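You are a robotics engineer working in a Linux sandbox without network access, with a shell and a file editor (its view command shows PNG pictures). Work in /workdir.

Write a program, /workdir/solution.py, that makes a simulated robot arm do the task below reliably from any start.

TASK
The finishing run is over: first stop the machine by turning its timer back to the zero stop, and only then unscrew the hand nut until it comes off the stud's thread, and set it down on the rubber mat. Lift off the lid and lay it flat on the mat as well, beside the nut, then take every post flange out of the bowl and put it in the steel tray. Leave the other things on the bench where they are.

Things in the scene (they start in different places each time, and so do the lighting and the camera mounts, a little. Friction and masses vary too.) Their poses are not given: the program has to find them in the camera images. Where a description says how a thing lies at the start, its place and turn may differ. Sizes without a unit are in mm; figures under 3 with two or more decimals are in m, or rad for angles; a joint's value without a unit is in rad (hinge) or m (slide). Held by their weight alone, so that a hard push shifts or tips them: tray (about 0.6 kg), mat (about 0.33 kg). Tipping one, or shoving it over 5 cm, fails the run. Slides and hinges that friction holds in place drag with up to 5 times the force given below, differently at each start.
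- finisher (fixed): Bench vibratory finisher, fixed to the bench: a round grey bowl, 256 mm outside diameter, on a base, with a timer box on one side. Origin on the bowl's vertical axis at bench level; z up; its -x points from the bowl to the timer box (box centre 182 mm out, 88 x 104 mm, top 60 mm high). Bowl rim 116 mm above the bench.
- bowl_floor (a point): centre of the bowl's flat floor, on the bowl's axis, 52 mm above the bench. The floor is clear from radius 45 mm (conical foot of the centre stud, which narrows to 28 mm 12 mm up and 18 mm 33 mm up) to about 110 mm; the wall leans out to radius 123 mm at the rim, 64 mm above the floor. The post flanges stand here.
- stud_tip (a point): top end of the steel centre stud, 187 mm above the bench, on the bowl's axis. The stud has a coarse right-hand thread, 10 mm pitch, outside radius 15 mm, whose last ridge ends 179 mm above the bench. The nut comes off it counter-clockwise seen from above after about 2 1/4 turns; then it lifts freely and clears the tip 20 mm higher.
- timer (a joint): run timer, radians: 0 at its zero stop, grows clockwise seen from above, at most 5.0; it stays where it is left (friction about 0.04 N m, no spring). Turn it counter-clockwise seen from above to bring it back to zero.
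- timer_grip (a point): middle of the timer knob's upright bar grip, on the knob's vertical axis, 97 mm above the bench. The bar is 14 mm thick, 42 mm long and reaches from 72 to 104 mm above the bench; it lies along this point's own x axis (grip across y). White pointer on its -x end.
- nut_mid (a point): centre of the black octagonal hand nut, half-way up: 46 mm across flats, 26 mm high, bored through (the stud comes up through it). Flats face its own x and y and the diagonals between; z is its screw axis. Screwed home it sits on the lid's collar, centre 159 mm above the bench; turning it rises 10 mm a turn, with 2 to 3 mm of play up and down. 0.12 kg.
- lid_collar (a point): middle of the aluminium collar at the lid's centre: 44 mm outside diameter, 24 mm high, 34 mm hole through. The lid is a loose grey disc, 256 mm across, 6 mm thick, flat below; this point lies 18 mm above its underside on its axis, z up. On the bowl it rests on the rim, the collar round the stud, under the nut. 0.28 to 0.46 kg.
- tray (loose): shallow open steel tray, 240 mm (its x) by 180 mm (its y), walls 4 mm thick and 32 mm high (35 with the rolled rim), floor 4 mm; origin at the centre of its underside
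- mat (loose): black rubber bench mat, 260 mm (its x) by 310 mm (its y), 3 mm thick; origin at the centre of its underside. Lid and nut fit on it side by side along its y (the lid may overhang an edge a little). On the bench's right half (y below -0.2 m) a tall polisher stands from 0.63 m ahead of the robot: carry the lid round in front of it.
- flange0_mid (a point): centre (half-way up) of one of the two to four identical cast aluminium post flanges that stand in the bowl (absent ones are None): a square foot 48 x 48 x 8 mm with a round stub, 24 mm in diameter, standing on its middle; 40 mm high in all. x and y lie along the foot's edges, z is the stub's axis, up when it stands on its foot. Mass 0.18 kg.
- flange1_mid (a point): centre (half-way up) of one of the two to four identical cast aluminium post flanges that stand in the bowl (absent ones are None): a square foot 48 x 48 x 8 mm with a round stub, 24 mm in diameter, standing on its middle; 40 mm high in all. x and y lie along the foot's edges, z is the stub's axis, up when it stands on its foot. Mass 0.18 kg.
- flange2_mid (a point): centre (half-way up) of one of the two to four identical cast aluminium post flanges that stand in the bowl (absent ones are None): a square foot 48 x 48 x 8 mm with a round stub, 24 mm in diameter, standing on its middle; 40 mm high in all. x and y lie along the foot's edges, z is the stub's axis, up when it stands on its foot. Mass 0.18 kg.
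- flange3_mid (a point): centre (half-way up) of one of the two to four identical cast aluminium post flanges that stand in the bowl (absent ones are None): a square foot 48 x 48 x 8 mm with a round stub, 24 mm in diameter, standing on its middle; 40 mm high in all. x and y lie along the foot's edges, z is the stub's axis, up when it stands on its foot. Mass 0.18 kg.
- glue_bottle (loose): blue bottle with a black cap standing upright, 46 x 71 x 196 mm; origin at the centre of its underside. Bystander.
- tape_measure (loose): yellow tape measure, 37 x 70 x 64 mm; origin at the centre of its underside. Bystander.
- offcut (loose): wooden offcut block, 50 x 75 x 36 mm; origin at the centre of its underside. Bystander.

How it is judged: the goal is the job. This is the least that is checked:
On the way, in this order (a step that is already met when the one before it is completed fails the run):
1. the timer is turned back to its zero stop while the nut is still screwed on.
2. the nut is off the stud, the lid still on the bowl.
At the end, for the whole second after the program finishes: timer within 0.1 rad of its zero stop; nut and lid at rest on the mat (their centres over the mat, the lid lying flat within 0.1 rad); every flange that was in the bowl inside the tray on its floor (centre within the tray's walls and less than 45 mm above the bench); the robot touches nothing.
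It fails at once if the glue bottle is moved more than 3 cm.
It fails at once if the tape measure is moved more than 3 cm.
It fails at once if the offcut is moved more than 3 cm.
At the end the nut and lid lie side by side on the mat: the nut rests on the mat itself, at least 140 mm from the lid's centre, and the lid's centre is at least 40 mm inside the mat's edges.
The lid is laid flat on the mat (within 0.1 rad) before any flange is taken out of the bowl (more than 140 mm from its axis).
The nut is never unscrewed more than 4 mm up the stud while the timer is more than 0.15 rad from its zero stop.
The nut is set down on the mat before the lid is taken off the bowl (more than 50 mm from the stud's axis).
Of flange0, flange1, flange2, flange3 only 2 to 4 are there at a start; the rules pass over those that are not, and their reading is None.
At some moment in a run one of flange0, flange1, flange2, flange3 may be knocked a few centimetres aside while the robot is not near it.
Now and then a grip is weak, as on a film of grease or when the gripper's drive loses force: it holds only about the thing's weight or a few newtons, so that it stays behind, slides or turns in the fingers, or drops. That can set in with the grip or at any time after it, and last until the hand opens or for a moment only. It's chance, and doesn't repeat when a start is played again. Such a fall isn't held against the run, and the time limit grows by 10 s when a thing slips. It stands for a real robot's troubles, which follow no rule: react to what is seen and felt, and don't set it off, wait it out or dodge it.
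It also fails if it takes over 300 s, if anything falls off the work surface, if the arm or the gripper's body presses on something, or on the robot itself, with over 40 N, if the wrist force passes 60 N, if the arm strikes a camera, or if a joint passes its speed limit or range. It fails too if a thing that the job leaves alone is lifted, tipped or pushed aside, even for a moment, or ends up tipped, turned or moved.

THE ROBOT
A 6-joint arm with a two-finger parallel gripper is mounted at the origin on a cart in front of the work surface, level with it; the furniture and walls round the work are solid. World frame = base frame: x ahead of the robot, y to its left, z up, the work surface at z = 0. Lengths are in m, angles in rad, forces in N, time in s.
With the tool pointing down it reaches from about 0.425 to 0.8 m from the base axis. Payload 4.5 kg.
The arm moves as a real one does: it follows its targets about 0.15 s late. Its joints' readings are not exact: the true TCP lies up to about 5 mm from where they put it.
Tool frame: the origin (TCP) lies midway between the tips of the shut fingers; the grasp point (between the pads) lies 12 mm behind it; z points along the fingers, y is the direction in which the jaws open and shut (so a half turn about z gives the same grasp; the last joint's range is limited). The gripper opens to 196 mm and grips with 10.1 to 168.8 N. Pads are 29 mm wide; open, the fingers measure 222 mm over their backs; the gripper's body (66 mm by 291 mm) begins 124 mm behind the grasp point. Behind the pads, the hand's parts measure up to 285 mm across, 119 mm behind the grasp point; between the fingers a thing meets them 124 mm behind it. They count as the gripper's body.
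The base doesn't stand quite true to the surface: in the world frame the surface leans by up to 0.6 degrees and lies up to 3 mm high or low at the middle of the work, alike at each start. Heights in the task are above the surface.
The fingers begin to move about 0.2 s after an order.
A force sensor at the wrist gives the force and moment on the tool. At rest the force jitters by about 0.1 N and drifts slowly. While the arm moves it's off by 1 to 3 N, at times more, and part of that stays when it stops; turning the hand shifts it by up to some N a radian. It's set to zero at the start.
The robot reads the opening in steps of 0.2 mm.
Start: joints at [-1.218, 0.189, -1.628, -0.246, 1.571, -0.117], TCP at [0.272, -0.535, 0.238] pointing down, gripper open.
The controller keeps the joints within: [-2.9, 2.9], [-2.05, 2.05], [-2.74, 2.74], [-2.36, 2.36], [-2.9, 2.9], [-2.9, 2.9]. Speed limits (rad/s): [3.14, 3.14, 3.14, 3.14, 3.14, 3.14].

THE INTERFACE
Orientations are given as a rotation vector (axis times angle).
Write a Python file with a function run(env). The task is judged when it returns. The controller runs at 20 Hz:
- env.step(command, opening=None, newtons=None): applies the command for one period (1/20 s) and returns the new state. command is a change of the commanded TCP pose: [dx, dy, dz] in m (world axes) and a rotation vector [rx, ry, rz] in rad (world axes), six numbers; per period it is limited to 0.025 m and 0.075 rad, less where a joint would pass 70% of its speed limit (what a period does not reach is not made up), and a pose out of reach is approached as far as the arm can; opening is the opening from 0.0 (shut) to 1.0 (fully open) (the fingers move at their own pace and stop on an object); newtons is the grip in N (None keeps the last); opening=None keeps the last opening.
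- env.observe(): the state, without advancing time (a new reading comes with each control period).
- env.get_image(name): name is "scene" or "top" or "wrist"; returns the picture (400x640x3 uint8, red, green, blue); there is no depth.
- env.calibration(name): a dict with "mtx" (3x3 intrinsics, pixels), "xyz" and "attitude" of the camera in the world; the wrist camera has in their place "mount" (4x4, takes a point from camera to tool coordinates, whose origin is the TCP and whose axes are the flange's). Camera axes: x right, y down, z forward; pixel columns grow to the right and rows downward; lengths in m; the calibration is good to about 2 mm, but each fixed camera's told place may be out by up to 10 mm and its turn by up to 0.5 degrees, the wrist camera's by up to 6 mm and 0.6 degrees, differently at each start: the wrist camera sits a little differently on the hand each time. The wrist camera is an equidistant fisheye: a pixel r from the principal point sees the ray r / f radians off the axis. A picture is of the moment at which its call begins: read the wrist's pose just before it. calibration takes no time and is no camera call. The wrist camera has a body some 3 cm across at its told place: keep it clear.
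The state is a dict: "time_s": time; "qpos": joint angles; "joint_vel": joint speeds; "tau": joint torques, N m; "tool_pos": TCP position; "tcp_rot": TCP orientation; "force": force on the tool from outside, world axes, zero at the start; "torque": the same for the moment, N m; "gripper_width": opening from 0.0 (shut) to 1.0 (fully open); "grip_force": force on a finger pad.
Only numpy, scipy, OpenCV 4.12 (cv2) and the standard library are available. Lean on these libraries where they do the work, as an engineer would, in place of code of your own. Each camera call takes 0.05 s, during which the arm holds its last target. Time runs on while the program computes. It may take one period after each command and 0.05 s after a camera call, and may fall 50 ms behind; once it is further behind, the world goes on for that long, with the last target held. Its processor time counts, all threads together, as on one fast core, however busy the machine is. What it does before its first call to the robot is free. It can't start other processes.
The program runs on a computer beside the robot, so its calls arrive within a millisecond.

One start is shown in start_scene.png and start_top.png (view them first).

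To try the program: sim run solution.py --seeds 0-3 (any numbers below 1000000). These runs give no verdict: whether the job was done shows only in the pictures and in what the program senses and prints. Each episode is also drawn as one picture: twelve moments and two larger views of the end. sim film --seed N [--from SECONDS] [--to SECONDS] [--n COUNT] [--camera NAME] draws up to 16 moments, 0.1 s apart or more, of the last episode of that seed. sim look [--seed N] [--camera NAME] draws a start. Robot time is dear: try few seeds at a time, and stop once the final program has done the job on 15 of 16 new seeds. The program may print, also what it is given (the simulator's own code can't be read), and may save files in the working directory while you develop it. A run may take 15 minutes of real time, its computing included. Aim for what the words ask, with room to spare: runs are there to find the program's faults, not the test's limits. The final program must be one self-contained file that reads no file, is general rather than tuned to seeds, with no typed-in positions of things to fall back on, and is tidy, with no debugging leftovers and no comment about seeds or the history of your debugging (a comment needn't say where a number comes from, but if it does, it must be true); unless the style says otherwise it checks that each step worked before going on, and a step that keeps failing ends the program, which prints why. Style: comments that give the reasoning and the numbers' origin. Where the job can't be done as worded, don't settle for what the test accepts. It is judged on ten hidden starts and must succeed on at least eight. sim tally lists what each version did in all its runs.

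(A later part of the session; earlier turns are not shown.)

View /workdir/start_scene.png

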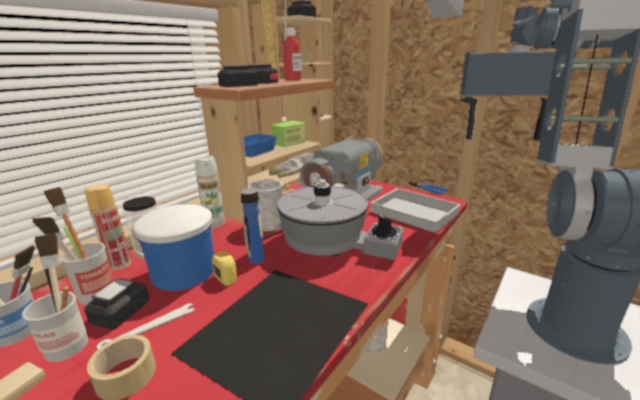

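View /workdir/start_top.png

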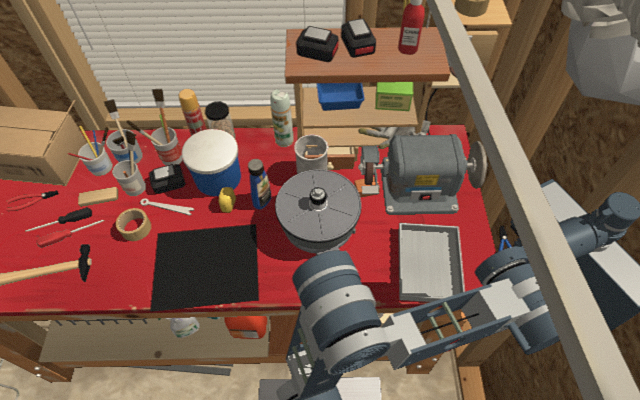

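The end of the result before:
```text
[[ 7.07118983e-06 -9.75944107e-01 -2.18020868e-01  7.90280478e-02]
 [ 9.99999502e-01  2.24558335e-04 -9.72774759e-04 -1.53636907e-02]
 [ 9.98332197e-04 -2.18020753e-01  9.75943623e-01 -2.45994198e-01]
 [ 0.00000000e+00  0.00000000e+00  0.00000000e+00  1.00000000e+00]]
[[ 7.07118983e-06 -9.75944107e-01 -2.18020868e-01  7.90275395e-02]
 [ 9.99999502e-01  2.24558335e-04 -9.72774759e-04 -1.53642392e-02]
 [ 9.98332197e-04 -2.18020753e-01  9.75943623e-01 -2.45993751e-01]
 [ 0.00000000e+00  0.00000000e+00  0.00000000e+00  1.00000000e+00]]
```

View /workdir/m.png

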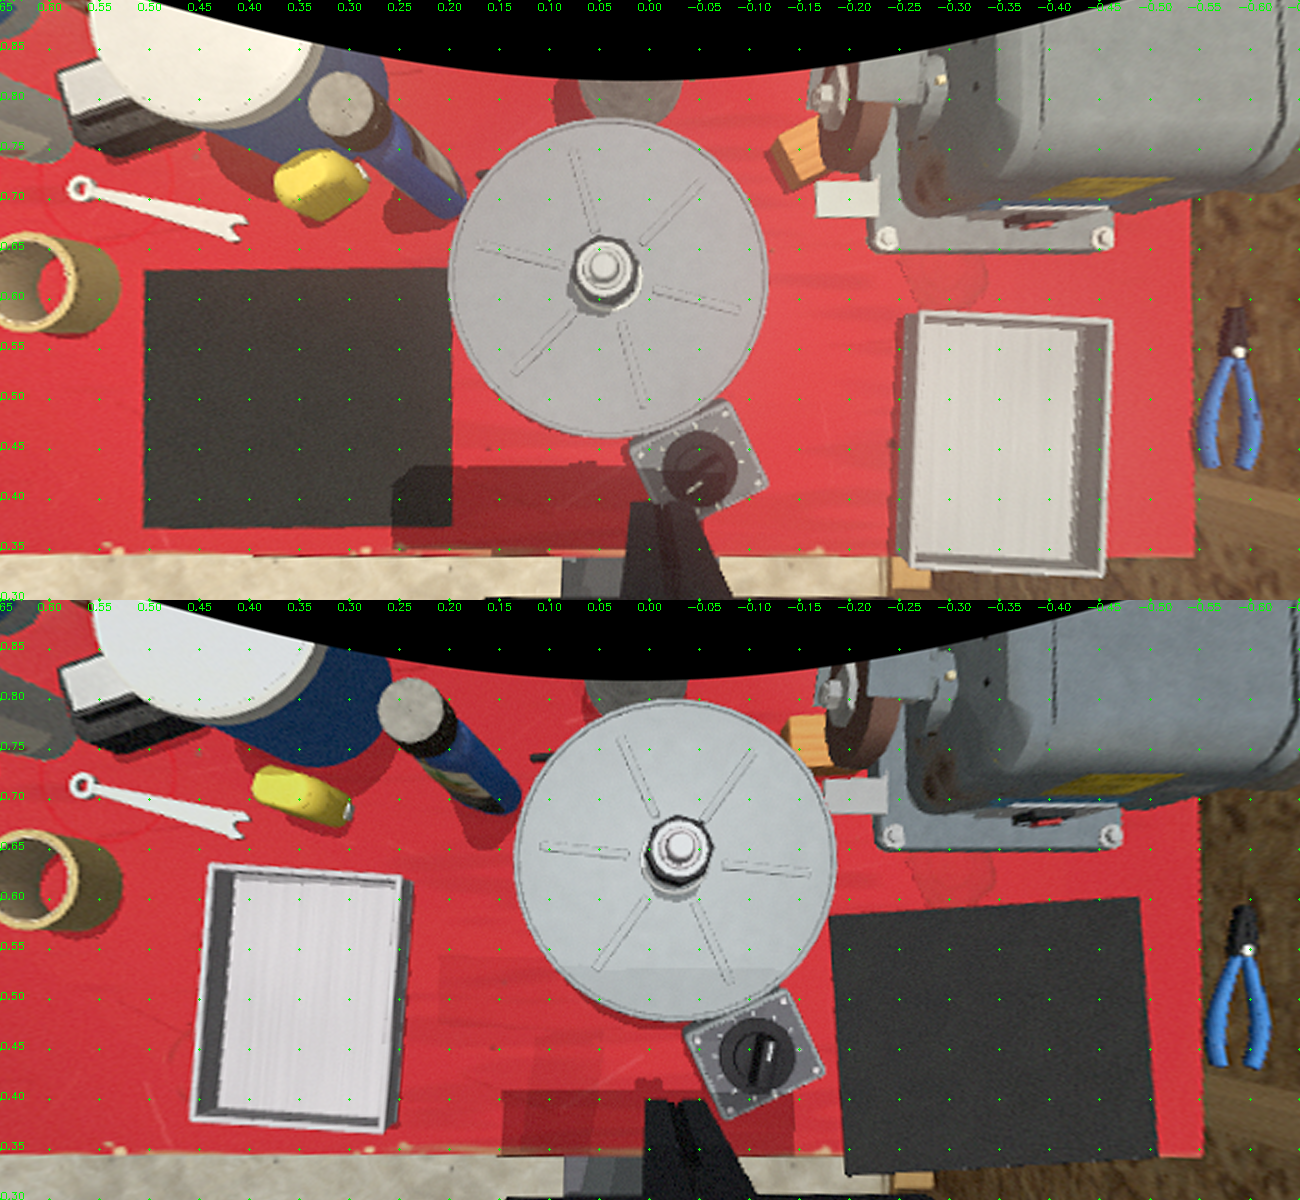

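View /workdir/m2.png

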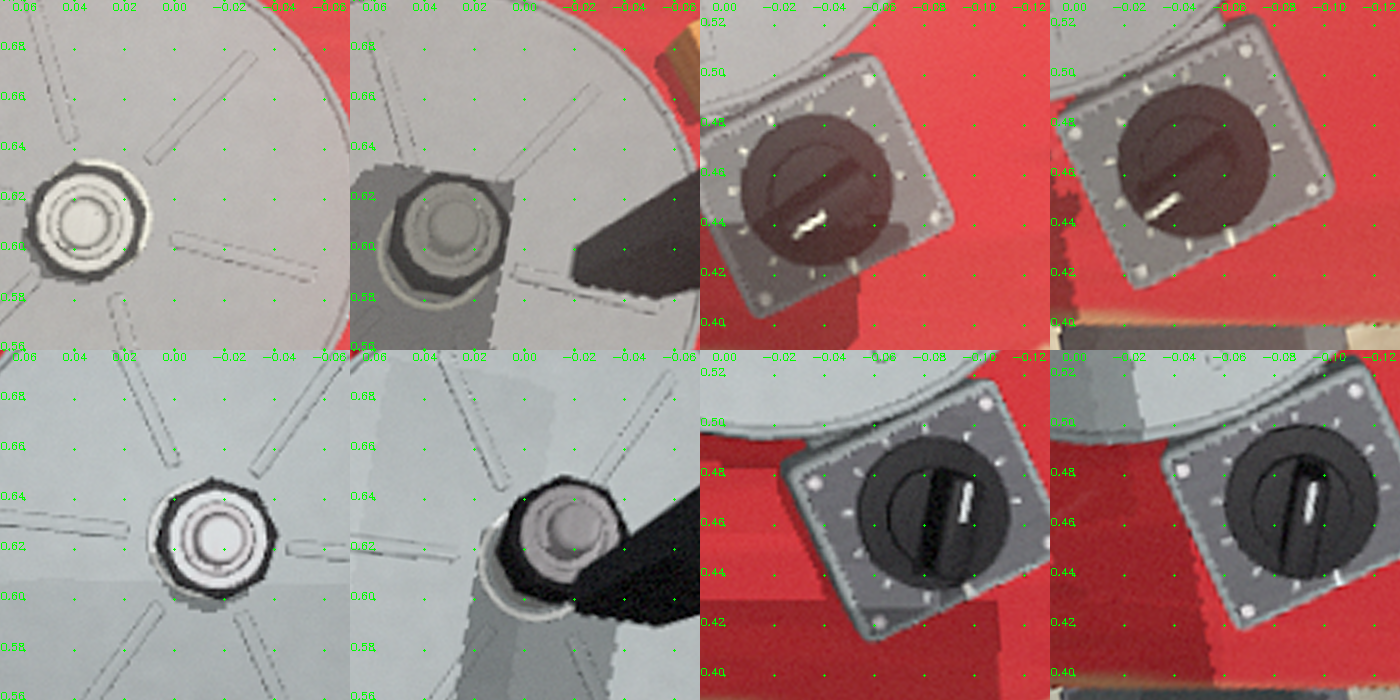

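```bash
cd /workdir; mkdir -p src; cat > src/a_head.py <<'E'
"""Stop a vibratory finisher, open it and unload its post flanges into the tray.

Everything is found with the wrist camera, because a rafter or the arm often hides the work
from the top camera. Pictures are resampled on horizontal planes at the heights the task gives,
where the parts have their true shape and size. Contacts are felt with the wrist force sensor.
Units are m, rad, N and s. Sizes of parts and of the hand are those of the task description.
"""
import cv2
import numpy as np
from scipy import ndimage
from scipy.optimize import least_squares, minimize
from scipy.spatial.transform import Rotation

cv2.setNumThreads(1)

# Heights above the bench and radii of the finisher's parts.
FLOOR_Z, RIM_Z, LID_TOP_Z, STUD_TIP_Z = 0.052, 0.116, 0.122, 0.187
LID_R, COLLAR_D, COLLAR_H = 0.128, 0.044, 0.024
NUT_Z, NUT_FLATS, NUT_H, PITCH, NUT_TURNS = 0.159, 0.046, 0.026, 0.010, 2.25
TIMER_OUT, BAR_TOP_Z, BAR_BOTTOM_Z, BAR_THICK = 0.182, 0.104, 0.072, 0.014
DIAL_R, DIAL_Z = 0.029, 0.064        # the knob's black skirt, measured in the wrist pictures
FOOT, FOOT_H, STUB_D, FLANGE_H = 0.048, 0.008, 0.024, 0.040
MAT_SIZE, MAT_Z = (0.260, 0.310), 0.003
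TRAY_SIZE, TRAY_RIM_Z, TRAY_FLOOR_Z = (0.240, 0.180), 0.035, 0.004

# The robot.
DT = 0.05
MAX_OPENING, FINGER_THICK, PAD_WIDTH = 0.196, 0.013, 0.029
WRIST_RANGE = 2.8                    # 0.1 rad short of the last joint's limit
UP = np.array([0.0, 0.0, 1.0])


class Failure(Exception):
    """A step could not be done; the message says why."""


def wrap(angle, period=2 * np.pi):
    return (angle + period / 2) % period - period / 2


def unit(angle):
    return np.stack([np.cos(angle), np.sin(angle)], -1)


def bearing(vector):
    return np.arctan2(vector[1], vector[0])


def turned(points, angle):
    c, s = np.cos(angle), np.sin(angle)
    return np.asarray(points) @ np.array([[c, s], [-s, c]])


def at(xy, z):
    """Points of the plane, raised to height z."""
    xy = np.asarray(xy, float)
    return np.concatenate([xy, np.broadcast_to(z, xy.shape[:-1])[..., None]], -1)


E
cat > src/b_vision.py <<'E'
# ---------------------------------------------------------------------------- camera

class Camera:
    """The wrist fisheye; its mount is corrected once by calibrate()."""

    def __init__(self, calibration):
        matrix = np.asarray(calibration["mtx"])
        self.focal, self.centre = np.diag(matrix)[:2], matrix[:2, 2]
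        self.mount = np.array(calibration["mount"])

    def project(self, points, pose):
        local = (points - pose[:3, 3]) @ pose[:3, :3]
        off_axis = np.hypot(local[..., :1], local[..., 1:2]) + 1e-12
        return self.centre + self.focal * local[..., :2] * np.arctan2(off_axis, local[..., 2:]) / off_axis

    def on_plane(self, pixels, pose, z):
        """Where the pixels' rays meet the horizontal plane at height z."""
        angles = (pixels - self.centre) / self.focal
        off_axis = np.linalg.norm(angles, axis=-1, keepdims=True)
        rays = np.concatenate([angles * np.sinc(off_axis / np.pi), np.cos(off_axis)], -1) @ pose[:3, :3].T
        return pose[:2, 3] + rays[..., :2] * (z - pose[2, 3]) / rays[..., 2:]


class View:
    """A wrist picture with the tool pose at which it was taken."""

    def __init__(self, camera, image, state):
        self.camera = camera
        self.image = image.astype(np.float32)
        self.tool = np.eye(4)
        self.tool[:3, :3] = Rotation.from_rotvec(state["tcp_rot"]).as_matrix()
        self.tool[:3, 3] = state["tool_pos"]
        # The hand's body fills the picture from about row 250 down. The fingers are masked with
        # 10 mm to spare for the error of the mount.
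        self.clear = np.ones(image.shape[:2], np.uint8)
        self.clear[248:] = 0
        inner = state["gripper_width"] * MAX_OPENING / 2
        for side in (-1, 1):
            corners = np.array([(x, side * y, z) for x in (-0.025, 0.025) for z in (0.0, -0.12)
                                for y in (inner - 0.010, inner + FINGER_THICK + 0.010)])
            outline = camera.project(corners, camera.mount).astype(np.int32)
            cv2.fillConvexPoly(self.clear, cv2.convexHull(outline), 0)

    @property
    def pose(self):
        return self.tool @ self.camera.mount

    def pixels(self, points):
        return self.camera.project(points, self.pose)

    def sample(self, points):
        """Colours at a 2-D array of world points, and which of the points are in sight."""
        pixels = self.pixels(points).astype(np.float32)
        colours = cv2.remap(self.image, pixels, None, cv2.INTER_LINEAR, borderMode=cv2.BORDER_REPLICATE)
        return colours, cv2.remap(self.clear, pixels, None, cv2.INTER_NEAREST) > 0


def grid(centre, half, step):
    """World xy of a plan picture's cells; rows run along x and columns along y."""
    x, y = (np.arange(-round(h / step), round(h / step) + 1) * step for h in np.broadcast_to(half, 2))
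    return np.stack(np.meshgrid(x, y, indexing="ij"), -1) + centre


def redness(colours):
    """About 0 on grey and black things and 0.5 or more on the red bench, lit or in shadow."""
    red, green, blue = np.moveaxis(colours, -1, 0)
    return (red - np.maximum(green, blue)) / (red + 20)


def brightness(colours):
    """The green channel, in which the red bench and its reflections count least."""
    return colours[..., 1]


def best_cell(score):
    return np.unravel_index(np.argmax(score), score.shape)


def find_edges(view, points, normals, reach, signal, least):
    """Search along the normals for the steepest rise of signal(colours).

    Returns the edge points and which of them are in sight and rise by `least` over 3 mm.
    """
    step = 0.0005
    offsets = np.arange(-reach, reach + step / 2, step)
    colours, seen = view.sample(points[:, None] + offsets[:, None] * at(normals, 0.0)[:, None])
    slope = ndimage.gaussian_filter1d(signal(colours), 1.5, axis=1, order=1)
    peak = np.argmax(slope, 1)
    inner = np.clip(peak, 1, len(offsets) - 2)
    before, top, after = (slope[np.arange(len(points)), inner + k] for k in (-1, 0, 1))
    shift = np.clip((after - before) / (2 * (2 * top - before - after) + 1e-9), -1, 1)
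    good = seen.all(1) & (peak == inner) & (top * 0.003 / step > least)
    return points + (offsets[inner] + shift * step)[:, None] * at(normals, 0.0), good


def fit_circle(points, centre, radius):
    """Robust circle through points; returns centre, radius and how many lie within 1 mm of it."""
    fit = least_squares(lambda p: np.linalg.norm(points[:, :2] - p[:2], axis=1) - p[2],
                        [*centre, radius], loss="cauchy", f_scale=0.0005, x_scale=0.001)
    return fit.x[:2], fit.x[2], int(np.sum(np.abs(fit.fun) < 0.001))


# ---------------------------------------------------------------------------- finisher

def find_lid(view, z, near, half):
    """Rough centre of the grey disc whose top is at height z, and its score (1 is ideal)."""
    step = 0.004
    cells = grid(near, np.add(half, LID_R), step)
    colours, seen = view.sample(at(cells, z))
    grey = (np.abs(redness(colours)) < 0.15) & (brightness(colours) > 65) & seen
    radius = np.linalg.norm(grid((0, 0), LID_R + 0.02, step), axis=-1)
    disc = (radius < LID_R) & (radius > 0.04)
    ring = (radius > LID_R) & (radius < LID_R + 0.02)
    score = cv2.filter2D(grey.astype(np.float32), -1, disc / disc.sum() - ring / ring.sum(),
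                         borderType=cv2.BORDER_CONSTANT)
    cell = best_cell(score)
    return cells[cell], score[cell]


def rim_pixels(view, centre, z, reach):
    """Pixels of the lid's edge wherever the red bench is behind it."""
    normals = unit(np.linspace(0, 2 * np.pi, 120, endpoint=False))
    points, good = find_edges(view, at(centre + LID_R * normals, z), normals, reach,
                              lambda c: c[..., 0] - c[..., 1], 35)
    return view.pixels(points[good])


def calibrate(camera, views, centre, z):
    """Correct the camera's mount so that all views put the lid's edge on one circle.

    The views are turned about the tool axis and taken from two heights, which separates the
    mount's error from the lid's place. The lid's height z is known from touch. Returns its centre.
    """
    told = camera.mount.copy()

    def mount(p):
        change = np.eye(4)
        change[:3, :3] = Rotation.from_rotvec(p[3:6]).as_matrix()
        change[:3, 3] = p[:3]
        return told @ change

    def misfit(p):
        errors = [np.linalg.norm(camera.on_plane(px, view.tool @ mount(p), z) - p[6:], axis=1) - LID_R
                  for view, px in zip(views, edges)]
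        # Weak priors: the stated bounds of the mount's error, 6 mm and 0.6 degrees.
        return np.concatenate([np.concatenate(errors) / 0.0007, p[:3] / 0.006, p[3:6] / 0.01])

    guess = np.r_[np.zeros(6), centre]
    for reach, loss in ((0.022, "soft_l1"), (0.005, "cauchy")):
        edges = [rim_pixels(view, guess[6:], z, reach) for view in views]
        fit = least_squares(misfit, guess, loss=loss, x_scale=0.003)
        guess = fit.x
        camera.mount = mount(guess)
    if np.sum(np.abs(fit.fun) < 1.5) < 20 * len(views):
        raise Failure("the lid's edge is not seen well enough to calibrate the camera")
    return guess[6:]


def find_dial(view, axis, bench):
    """Rough place of the timer knob: the dark disc 182 mm from the bowl's axis."""
    places = axis + TIMER_OUT * unit(np.radians(np.arange(360)))
    disc = grid((0, 0), DIAL_R, 0.004).reshape(-1, 2)
    disc = disc[np.linalg.norm(disc, axis=1) < DIAL_R - 0.003]
    ring = (DIAL_R + 0.008) * unit(np.linspace(0, 2 * np.pi, 36, endpoint=False))
    inside, seen = view.sample(at(places[:, None] + disc, bench + DIAL_Z))
    around, _ = view.sample(at(places[:, None] + ring, bench + DIAL_Z))
    dark = np.percentile(inside.max(-1), 80, axis=1)
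    plate = (brightness(around) > 1.3 * np.median(brightness(inside), axis=1)[:, None]) & (redness(around) < 0.25)
    score = plate.mean(1) * seen.mean(1) * (np.median(around.max(-1), axis=1) / (dark + 10))
    if score.max() < 0.7:
        raise Failure("the timer knob is not in sight")
    return places[np.argmax(score)]


def read_timer(view, near, bench):
    """The knob's axis and the direction of its white pointer, from straight above."""
    normals = unit(np.linspace(0, 2 * np.pi, 72, endpoint=False))
    centre = near
    for reach in (0.008, 0.003):
        points, good = find_edges(view, at(centre + DIAL_R * normals, bench + DIAL_Z), normals, reach,
                                  lambda c: np.minimum(brightness(c), 130), 10)
        if good.sum() < 24:
            raise Failure("the timer's dial is not where it was expected")
        centre, _, _ = fit_circle(points[good], centre, DIAL_R)
    offsets = grid((0, 0), 0.024, 0.0005)
    shade = brightness(view.sample(at(centre + offsets, bench + BAR_TOP_Z))[0])
    on_knob = np.linalg.norm(offsets, axis=-1) < 0.023
    level = (np.median(shade[on_knob]) + shade[on_knob].max()) / 2
    labels, count = ndimage.label((shade > level) & on_knob)
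    pointer = offsets[labels == 1 + np.argmax(np.bincount(labels.ravel())[1:])]
    outward = pointer.mean(0)
    along = np.linalg.eigh(np.cov(pointer.T))[1][:, 1]
    if not 0.006 < abs(along @ outward) < 0.02:
        raise Failure("the timer's pointer cannot be read")
    # The stripe's own direction and its place on the dial are two estimates of the same angle.
    return centre, bearing(along * np.sign(along @ outward) + outward / np.linalg.norm(outward))


def read_nut(view, near, z):
    """Centre of the nut whose top is at height z, and the direction of one of its flats."""
    angles = np.linspace(0, 2 * np.pi, 96, endpoint=False)
    normals = unit(angles)
    points, good = find_edges(view, at(near + 0.025 * normals, z), normals, 0.005, brightness, 15)
    if good.sum() < 40:
        raise Failure("the nut is not seen on the stud")

    def misfit(p):
        flats = unit(p[2] + np.arange(8) * np.pi / 4)
        return ((points[good, :2] - p[:2]) @ flats.T).max(1) - p[3]

    fits = [least_squares(misfit, [*near, start, NUT_FLATS / 2], loss="cauchy", f_scale=0.0005,
                          x_scale=[0.001, 0.001, 0.1, 0.001]) for start in (0.0, 0.26, 0.52)]
    best = min(fits, key=lambda fit: fit.cost).x
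    return best[:2], best[2]


# ---------------------------------------------------------------------------- mat and tray

def find_rectangle(views, z, size, material):
    """Centre and turn of the rectangle of the given material, looked for in all the views."""
    step, border = 0.005, 0.02
    inside = np.abs(grid((0, 0), np.hypot(*size) / 2 + border, step))
    found = []
    for view in views:
        cells = grid(view.pose[:2, 3], 0.36, step)
        colours, seen = view.sample(at(cells, z))
        mask = (material(colours) & seen).astype(np.float32)
        bench = ((redness(colours) > 0.35) & seen).astype(np.float32)
        for turn in np.radians(np.arange(-90, 90, 5)):
            local = turned(grid((0, 0), np.hypot(*size) / 2 + border, step), -turn)
            outside = (np.abs(local) - np.divide(size, 2)).max(-1)
            body, ring = outside < 0, (outside > 0) & (outside < border)
            score = (cv2.filter2D(mask, -1, body / body.sum() - 0.5 * ring / ring.sum(), borderType=cv2.BORDER_CONSTANT)
                     + cv2.filter2D(bench, -1, 0.5 * ring / ring.sum(), borderType=cv2.BORDER_CONSTANT))
            cell = best_cell(score)
            found.append((score[cell], cells[cell], turn, view))
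    return max(found, key=lambda item: item[0])


E
cat src/a_head.py src/b_vision.py > lib.py; cat > t1.py <<'E'
from lib import *
import pickle,time
np.set_printoptions(precision=4,suppress=True)
for f in ('a14232','a15747'):
  cal,shots,log,top=pickle.load(open(f'd/{f}.pk','rb'));cam=Camera(cal['wrist'])
  V=[View(cam,im,s) for s,im in shots]
  t=time.process_time()
  c,sc=find_lid(V[2],.122,(.6,0),(.15,.3));print(c,sc)
  c=calibrate(cam,[V[i] for i in (2,4,5,6,7,8)],c,.122);print(c,cam.mount[:3,3],time.process_time()-t)
  for i in (2,4,5,6,7,8):
    p=cam.on_plane(rim_pixels(V[i],c,.122,.004),V[i].pose,.122);print(len(p),fit_circle(p,c,.128))
  d=find_dial(V[8],c,0);print(d,read_timer(V[8],d,0),read_timer(V[7],d,0));print(read_nut(V[6],c,.172),read_nut(V[4],c,.172))
  t=time.process_time()
  print(find_rectangle(V[1:4],.003,MAT_SIZE,lambda c:(c.max(-1)<95)&(redness(c)<.2)),find_rectangle(V[1:4],.03,TRAY_SIZE,lambda c:(c.max(-1)>70)&(abs(redness(c))<.12)),time.process_time()-t)
E
python3 t1.py
```

```text
[0.608 0.036] 0.7335991
[0.6133 0.0304] [ 0.0799 -0.0116 -0.2504] 0.051277009999999956
93 (array([0.6134, 0.0305]), np.float64(0.1279765290076767), 92)
75 (array([0.6132, 0.0305]), np.float64(0.12803894787203637), 74)
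67 (array([0.6133, 0.0304]), np.float64(0.12802939437376326), 67)
82 (array([0.6132, 0.0305]), np.float64(0.128005285312662), 81)
48 (array([0.6133, 0.0302]), np.float64(0.12780677071217364), 48)
66 (array([0.6136, 0.0304]), np.float64(0.12804070545477603), 66)
Traceback (most recent call last):
  File "/workdir/t1.py", line 12, in <module>
    d=find_dial(V[8],c,0);print(d,read_timer(V[8],d,0),read_timer(V[7],d,0));print(read_nut(V[6],c,.172),read_nut(V[4],c,.172))
                                  ~~~~~~~~~~^^^^^^^^^^
  File "/workdir/lib.py", line 242, in read_timer
    raise Failure("the timer's dial is not where it was expected")
lib.Failure: the timer's dial is not where it was expected
```

```bash
cd /workdir; cat > t2.py <<'E'
from lib import *
import pickle,time
np.set_printoptions(precision=4,suppress=True,linewidth=200)
rows=[]
for f in ('a14232','a15747'):
  cal,shots,log,top=pickle.load(open(f'd/{f}.pk','rb'));cam=Camera(cal['wrist'])
  V=[View(cam,im,s) for s,im in shots]
  c,sc=find_lid(V[2],.122,(.6,0),(.15,.3))
  c=calibrate(cam,[V[i] for i in (2,4,5,6,7,8)],c,.122)
  d=find_dial(V[8],c,0);print(c,d)
  r=[]
  for i in (8,7,2):
    im,seen=V[i].sample(at(grid(d,.06,.0003),.064)); im[~seen]*=.6; r.append(im[::-1,::-1,::-1]); 
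  print(im[200,::10].astype(int).T)
  rows.append(np.hstack(r))
cv2.imwrite('m.png',np.vstack(rows))
E
python3 t2.py
```

View /workdir/m.png

```text
[0.6133 0.0304] [ 0.4484 -0.0465]
[[218 177 167 147 145 144 144 144 131  94  93  92  54  55  56  55  56  53  48  44  45  45  48  50  51  50  45  46  48  47  48  72  89  62  59  59  59  67  68  85  90]
 [ 79 134 157 135 133 134 134 134 118  66  66  65  37  40  42  41  44  39  32  28  30  31  35  38  39  39  37  35  38  38  39  70  87  58  54  53  53  63  58  33  32]
 [ 81 131 155 131 130 127 130 130 113  63  64  63  36  39  41  39  43  39  32  27  29  30  35  38  38  38  34  35  37  36  38  68  80  56  52  53  52  62  57  34  32]]
[ 0.6246 -0.017 ] [ 0.4597 -0.0939]
[[205 206 165 140 113 111 110 107 110  74  53  51  53  49  44  42 124 154  56  31  18  19  49  58  58  63  61  28  60  61  64  40 124 155 120 112 111 109 144 126 126]
 [ 59  55 116 144 111 111 109 109 110  74  55  49  51  51  42  41 124 158  55  29  21  17  46  58  58  61  58  27  59  60  60  42 125 157 119 112 111 110 147 129  38]
 [ 62  61 117 147 117 116 117 114 116  79  54  52  55  53  45  44 127 159  57  33  19  18  49  62  60  66  61  31  61  63  62  43 130 160 124 118 116 115 150 132  40]]
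[ WARN:0@0.466] global loadsave.cpp:1063 imwrite_ Unsupported depth image for selected encoder is fallbacked to CV_8U.
```

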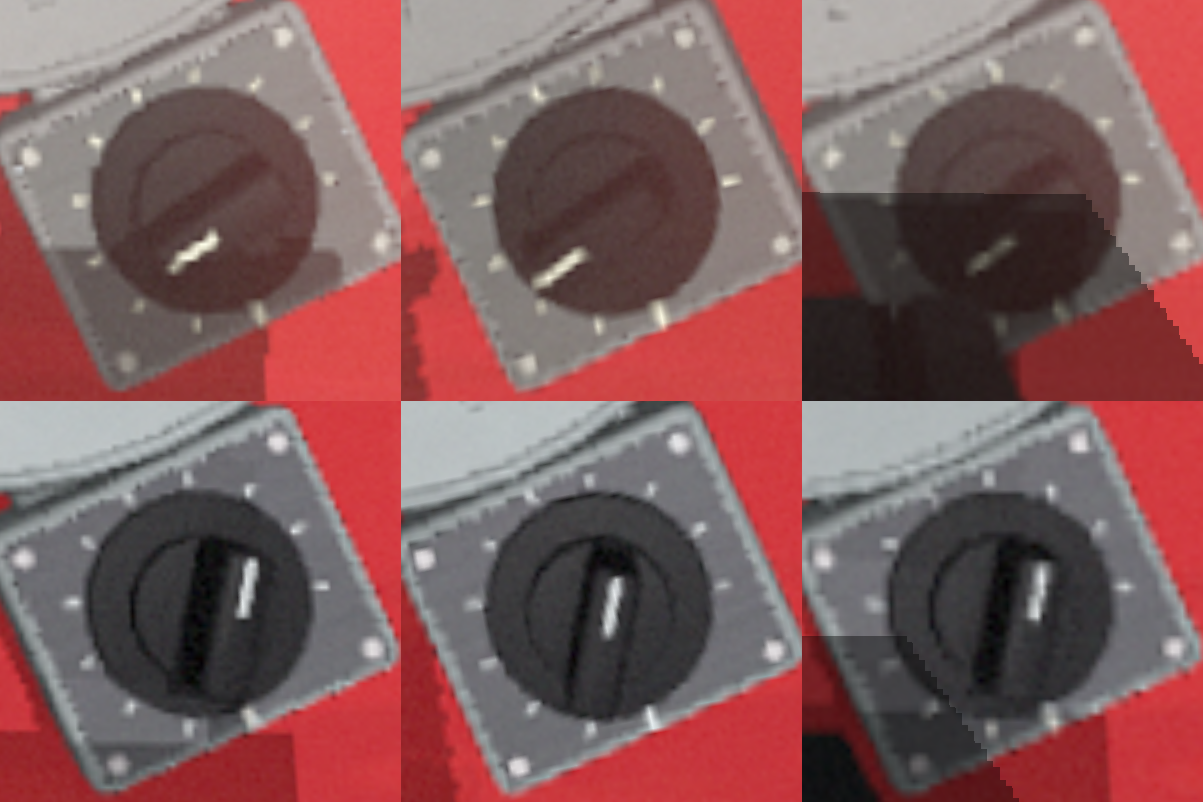

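```bash
cd /workdir; sed -i 's/DIAL_R, DIAL_Z = 0.029, 0.064 /DIAL_R, DIAL_Z = 0.034, 0.061 /; s/the knob.s black skirt/the black dial under the knob/' src/a_head.py
sed -i 's/lambda c: np.minimum(brightness(c), 130), 10)/lambda c: np.log(brightness(c) + 10), 0.2)/' src/b_vision.py
cat > src/d_arm.py <<'E'
# ---------------------------------------------------------------------------- arm

class Arm:
    """Motion with the tool pointing down; yaw is the unwrapped heading of the tool's x axis."""

    def __init__(self, env):
        self.env = env
        self.camera = Camera(env.calibration("wrist"))
        self.state = env.observe()
        self.position = np.array(self.state["tool_pos"])      # as commanded
        self.yaw = self.true_yaw
        # The arm's plane passes the base axis at this distance.
        self.side = np.hypot(*self.position[:2]) * np.sin(bearing(self.position) - self.state["qpos"][0])

    @property
    def true_yaw(self):
        return self.state["qpos"][0] - self.state["qpos"][5]

    @property
    def width(self):
        return self.state["gripper_width"] * MAX_OPENING

    @property
    def wrench(self):
        return np.r_[self.state["force"], self.state["torque"]]

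    def yaw_range(self, xy):
        middle = bearing(xy) - np.arcsin(self.side / np.hypot(*xy[:2]))
        return middle - WRIST_RANGE, middle + WRIST_RANGE

    def step(self, shift=(0, 0, 0), turn=0.0, **grip):
        self.state = self.env.step(np.r_[shift, 0, 0, turn], **grip)
        self.position = self.position + shift
        self.yaw += turn

    def hold(self, seconds):
        """Stand still; returns the mean wrench."""
        readings = []
        for _ in range(round(seconds / DT)):
            self.step()
            readings.append(self.wrench)
        return np.mean(readings, 0)

    def tare(self):
        """The sensor drifts with every move, so each contact is judged against a fresh reading."""
        self.settle()
        return self.hold(0.2)

    def settle(self):
        for _ in range(20):
            self.step()
            if np.abs(self.state["joint_vel"]).max() < 0.008:
                break

    def move(self, *waypoints, yaw=None, speed=0.3, watch=None):
        """Follow a polyline with a smooth start and stop; ends early, returning False, if watch() is true."""
        points = np.array([self.position, *waypoints], float)
        lengths = np.r_[0, np.cumsum(np.linalg.norm(np.diff(points, axis=0), axis=1) + 1e-9)]
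        turn = 0.0 if yaw is None else yaw - self.yaw
        # Speed ramps of 0.3 s, and 1.4 rad/s to stay under the controller's 0.075 rad a period.
        cruise = max(int(np.ceil(max(lengths[-1] / speed, abs(turn) / 1.4) / DT)), 1)
        shares = np.convolve(np.ones(cruise) / cruise, np.ones(6) / 6)
        for share, done in zip(shares, np.cumsum(shares)):
            target = [np.interp(done * lengths[-1], lengths, points[:, k]) for k in range(3)]
            self.step(target - self.position, share * turn)
            if watch and watch():
                return False
        return True

    def rise(self, z, **options):
        return self.move(at(self.position[:2], max(z, self.position[2])), **options)

    def lower(self, z, tare, force=5.0, speed=0.012):
        """Go down to z unless something pushes back; returns the height of the contact, or None."""
        while self.position[2] > z + 1e-6:
            self.step(-UP * min(speed * DT, self.position[2] - z))
            if self.wrench[2] - tare[2] > force:
                break
        else:
            for _ in range(5):
                self.step()
                if self.wrench[2] - tare[2] > force:
                    break
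            else:
                return None
        # Take back the part of the command that the arm has not yet followed.
        contact = self.state["tool_pos"][2]
        self.step(UP * (contact - self.position[2]))
        return contact

    def give(self, tare, vertical=True):
        """One period's shift that yields to the outside force beyond the sensor's error."""
        force = (self.wrench - tare)[:3]
        excess = np.sign(force) * np.maximum(np.abs(force) - 3.0, 0)
        return np.clip(excess * COMPLIANCE, -0.0006, 0.0006) * (1, 1, vertical)

    def open(self, width, wait=True):
        self.step(opening=width / MAX_OPENING)
        for _ in range(50 * wait):
            if abs(self.width - width) < 0.002:
                break
            self.step()

    def grip(self, newtons, tare):
        """Shut the fingers, letting the part centre the hand; returns the opening."""
        self.step(opening=0.0, newtons=newtons)
        widths = []
        while len(widths) < 10 or (np.ptp(widths[-5:]) > 0.0003 and len(widths) < 60):
            self.step(self.give(tare, vertical=False))
            widths.append(self.width)
        return self.width

    def look(self):
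        self.settle()
        self.state = self.env.observe()
        return View(self.camera, self.env.get_image("wrist"), self.state)


E
sed -i 's/^UP = /COMPLIANCE = 1.5e-5\nUP = /' src/a_head.py
cat > src/e_job.py <<'E'
class Job:
    def __init__(self, env):
        self.arm = Arm(env)
        self.bench = 0.0

    def look_down_on(self, xy, z, yaw=0.0):
        """Picture from straight above xy, with the TCP at height z."""
        arm = self.arm
        arm.rise(min(z, self.bench + 0.21))
        offset = turned(arm.camera.mount[:2, 3] * (1, -1), yaw)
        arm.move(at(xy - offset, z), yaw=yaw)
        return arm.look()

    def survey(self):
        arm = self.arm
        views = []
        for heading in (-0.65, 0.65, 0.0):
            arm.move(*[at(0.5 * unit(a), 0.32) for a in np.linspace(bearing(arm.position), heading, 5)[1:]], yaw=0.0, speed=0.4)
            views.append(arm.look())
        axis, score = find_lid(views[-1], LID_TOP_Z, (0.6, 0.0), (0.2, 0.3))
        print('lid',axis,score)
        for yaw in (1.6, -1.6, 0.0):
            arm.move(at(axis - 0.03 * unit(yaw), 0.22), yaw=yaw)
            views.append(arm.look())
        told = arm.camera.mount.copy()
        axis = calibrate(arm.camera, views[2:], axis, LID_TOP_Z)
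        print(axis,arm.camera.mount[:3,3])
        arm.open(0.0,wait=False)
        arm.move(at(axis, STUD_TIP_Z + 0.014)); arm.open(0.0)
        tip = arm.lower(STUD_TIP_Z - 0.012, arm.tare(), speed=0.008)
        arm.rise(0.21)
        self.bench = tip - STUD_TIP_Z
        arm.camera.mount = told
        self.axis = calibrate(arm.camera, views[2:], axis, self.bench + LID_TOP_Z)
        print('bench',self.bench,self.axis,arm.camera.mount[:3,3])
        self.views=views

    def stop_timer(self):
        arm = self.arm
        knob = find_dial(self.views[2], self.axis, self.bench)
        for _ in range(4):
            arm.open(0.08, wait=False)
            knob, pointer = read_timer(self.look_down_on(knob, self.bench + 0.14, 0.0), knob, self.bench)
            left = (bearing(knob - self.axis) - pointer + 0.6) % (2 * np.pi) - 0.6
            print('timer',arm.state['time_s'],knob,np.linalg.norm(knob-self.axis),pointer,left)
            if left < 0.06: return
            low, high = arm.yaw_range(knob)
            yaw = low + (pointer - low) % np.pi
            arm.open(0.034, wait=False)
            arm.move(at(knob, self.bench + 0.12), yaw=yaw)
            tare = arm.tare()
            print(arm.lower(self.bench + 0.080, tare, speed=0.04))
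            print('grip',arm.grip(20, tare))
            end = min(yaw + left + 0.15, high)
            while arm.yaw < end:
                rate = np.clip(2*(yaw + left - 0.15 - arm.yaw), 0.2, 1.2)
                arm.step(arm.give(tare), rate * DT)
                if arm.wrench[5] - tare[5] < -0.4: break
            print('turned',arm.true_yaw-yaw,arm.wrench-tare)
            arm.step(turn=arm.true_yaw-arm.yaw)
            arm.open(0.034)
            arm.rise(self.bench+0.14)

    def nut(self):
        arm = self.arm
        arm.rise(0.22)
        c,flat=read_nut(self.look_down_on(self.axis,self.bench+0.21),self.axis,self.bench+0.172)
        print('nut',c,flat)
        low, high = arm.yaw_range(c)
        yaw = low + (flat - low) % (np.pi/4)
        arm.open(0.066, wait=False)
        arm.move(at(c, self.bench + 0.2), yaw=yaw)
        tare = arm.tare()
        print(arm.lower(self.bench + 0.150, tare, speed=0.04))
        for k in range(3):
            tare=arm.tare()
            print('grip',arm.state['time_s'],arm.grip(50, tare))
            n=80
            for i in range(n):
                d=(1.5*np.pi+(0.0))/n
                arm.step(arm.give(tare)+UP*d/2/np.pi*PITCH,d)
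            arm.settle()
            print(arm.position,arm.wrench-tare,arm.width)
            if k<2:
                arm.open(0.066)
                arm.move(arm.position,yaw=yaw)
        for i in range(100):
            f=arm.wrench-tare
            arm.step(arm.give(tare,False)+UP*(0.0005 if f[2]>-8 else -.0002), 0.01 if f[2]<-5 and arm.yaw<high else 0)
        print(arm.position,arm.wrench-tare)
        arm.look()
        if arm.position[2]<0.2: return
        s,mc,mt,v=find_rectangle(self.views[:2],.003,MAT_SIZE,lambda c:(c.max(-1)<95)&(redness(c)<.2))
        print(s,mc,mt)
        sg=np.sign(mc[1])
        p=mc+turned((-.05,-sg*.115),mt)
        arm.move(at(p,0.21),yaw=sg*1.57)
        arm.move(at(p,0.03)); print(arm.lower(-0.01,arm.tare()))
        arm.open(0.066); arm.rise(0.21); arm.look()
        self.look_down_on(self.axis,0.21)
        arm.move(at(self.axis,0.2))
        tare=arm.tare()
        print(arm.lower(self.bench + 0.127, tare, speed=0.04))
        print('grip',arm.state['time_s'],arm.grip(70, tare))
        for i in range(50): arm.step(arm.give(tare,False)+UP*.0017)
        print(arm.tare()-tare); arm.look()
        p=mc+turned((0,sg*.045),mt)
        arm.move((0.48,self.axis[1],arm.position[2]),at(p,arm.position[2]),speed=.2)
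        arm.move(at(p,0.03),speed=.2); print(arm.lower(-0.01,arm.tare()))
        arm.open(0.1); arm.rise(0.21); arm.look()
        arm.open(.196,False)
        self.look_down_on(self.axis,0.25)
        self.look_down_on(self.axis,0.2)
        for a in (0,1.57,3.14,-1.57):
            self.look_down_on(self.axis+.075*unit(a),0.2)

def run(env):
    job=Job(env)
    job.survey(); job.stop_timer(); job.nut()
E
cat > src/z_dev.py <<'E'

_run=run
def run(env):
    import pickle
    np.set_printoptions(precision=4,suppress=True,linewidth=160)
    class W:
        def __init__(s): s.log=[];s.shots=[]
        def step(s,c,opening=None,newtons=None):
            st=env.step(c,opening,newtons); s.log.append((np.array(c),opening,newtons,st)); return st
        def observe(s): return env.observe()
        def calibration(s,n): return env.calibration(n)
        def get_image(s,n):
            st=env.observe(); im=env.get_image(n); s.shots.append((st,im)); return im
    w=W(); cal={n:env.calibration(n) for n in ('scene','top','wrist')}
    name='r%d'%(abs(cal['top']['xyz'][0]*cal['scene']['xyz'][0])*1e9%1e6); print('REC',name)
    try: _run(w)
    finally: pickle.dump((cal,w.shots,w.log,globals().get('NOTES')),open('d/%s.pk'%name,'wb'))
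E
cat > mk.sh <<'E'
cat src/[a-y]_*.py > solution.py; cat solution.py src/z_dev.py > dev.py
E
sh mk.sh; cp solution.py lib.py; python3 t1.py && sim run dev.py --seeds 1
```

```text
[0.608 0.036] 0.7335991
[0.6133 0.0304] [ 0.0799 -0.0116 -0.2504] 0.04889225899999994
93 (array([0.6134, 0.0305]), np.float64(0.1279765290076767), 92)
75 (array([0.6132, 0.0305]), np.float64(0.12803894787203637), 74)
67 (array([0.6133, 0.0304]), np.float64(0.12802939437376326), 67)
82 (array([0.6132, 0.0305]), np.float64(0.128005285312662), 81)
48 (array([0.6133, 0.0302]), np.float64(0.12780677071217364), 48)
66 (array([0.6136, 0.0304]), np.float64(0.12804070545477603), 66)
[ 0.4471 -0.0436] (array([ 0.4478, -0.0483]), np.float64(2.119622989020598)) (array([ 0.4471, -0.0477]), np.float64(2.153791158049115))
(array([0.6139, 0.0311]), np.float64(0.5826675300922087)) (array([0.6139, 0.0311]), np.float64(0.5888618811671101))
(np.float32(0.9542607), array([0.5079, 0.3445]), np.float64(0.0), <lib.View object at 0x7f4ef01ccc30>) (np.float32(1.1284993), array([ 0.4746, -0.3427]), np.float64(0.0), <lib.View object at 0x7f4ef0c23610>) 0.687020934
[ 0.624 -0.016] 0.7958226
[ 0.6246 -0.017 ] [ 0.0781 -0.0172 -0.2464] 0.04163224600000004
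96 (array([ 0.6247, -0.0168]), np.float64(0.12794299629178688), 96)
82 (array([ 0.6245, -0.0171]), np.float64(0.12808681451459555), 80)
59 (array([ 0.6244, -0.0168]), np.float64(0.12802521599262026), 57)
93 (array([ 0.6246, -0.0171]), np.float64(0.12806666112046106), 91)
59 (array([ 0.6249, -0.0167]), np.float64(0.12796156929620106), 59)
64 (array([ 0.6247, -0.017 ]), np.float64(0.12796516633781896), 64)
[ 0.4571 -0.0881] (array([ 0.4584, -0.0941]), np.float64(-0.16369190830644828)) (array([ 0.4577, -0.0932]), np.float64(-0.15468035254900167))
(array([ 0.6253, -0.0161]), np.float64(0.4718928315911486)) (array([ 0.6253, -0.0161]), np.float64(-0.3186881495642841))
(np.float32(1.1809796), array([ 0.4695, -0.3369]), np.float64(0.0), <lib.View object at 0x7f4ef01b1b80>) (np.float32(1.2894917), array([0.5095, 0.3343]), np.float64(0.0), <lib.View object at 0x7f4ef02812b0>) 0.6927356860000002
seed 1: ran (98.56 s, 0.21 s of it while the program computed)
  peaks (forces smoothed over 0.04 s; joint_speed as a share of its limit): {'wrist_N': 26.62, 'joint_speed': 0.46}
  printed:
    REC r177048
    lid [0.608 0.036] 0.7495633
    [0.6131 0.0302] [ 0.0812 -0.0095 -0.2501]
    bench -0.004584412644195457 [0.6131 0.0302] [ 0.0813 -0.0093 -0.2456]
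    timer 18.55 [ 0.4492 -0.0483] 0.18179719959298804 2.154050030631632 1.4344888015933672
    None
    grip 0.013907521628498728
    turned 1.4406941297288915 [ 4.6365  4.7514  1.1741  0.8088 -0.9055 -0.5758]
    timer 27.2 [ 0.4491 -0.048 ] 0.18167473694167058 -2.6867575874704945 -0.009425020543281537
    nut [0.6142 0.0302] -0.20551387621105122
    None
    grip 33.95 0.045723358778625954
    [0.6144 0.0304 0.1529] [ 0.0552  1.8753 -1.0191  0.0171 -0.0093  0.0167] 0.045723358778625954
    grip 43.7 0.045723358778625954
    [0.6144 0.0304 0.1606] [-0.8227  2.2151  2.3311  0.1368  0.2373  0.0182] 0.045723358778625954
    grip 53.45 0.045723358778625954
    [0.6144 0.0305 0.1681] [-0.3064  1.8038 -0.4384  0.0078  0.1115  0.0143] 0.045723358778625954
    [0.6143 0.0305 0.2181] [ 0.0545  1.3203 -1.3914  0.0087 -0.0156  0.0193]
    0.98284173 [0.5096 0.3464] 0.0
    0.003698369291717239
    None
    grip 76.2583 0.04305616284987277
    [-0.1291  0.0558 -3.0204 -0.008   0.0069  0.0064]
    0.006855605703735262
seed 1 drawn, picture: /workdir/pics/film_5_1.png
1 run
```

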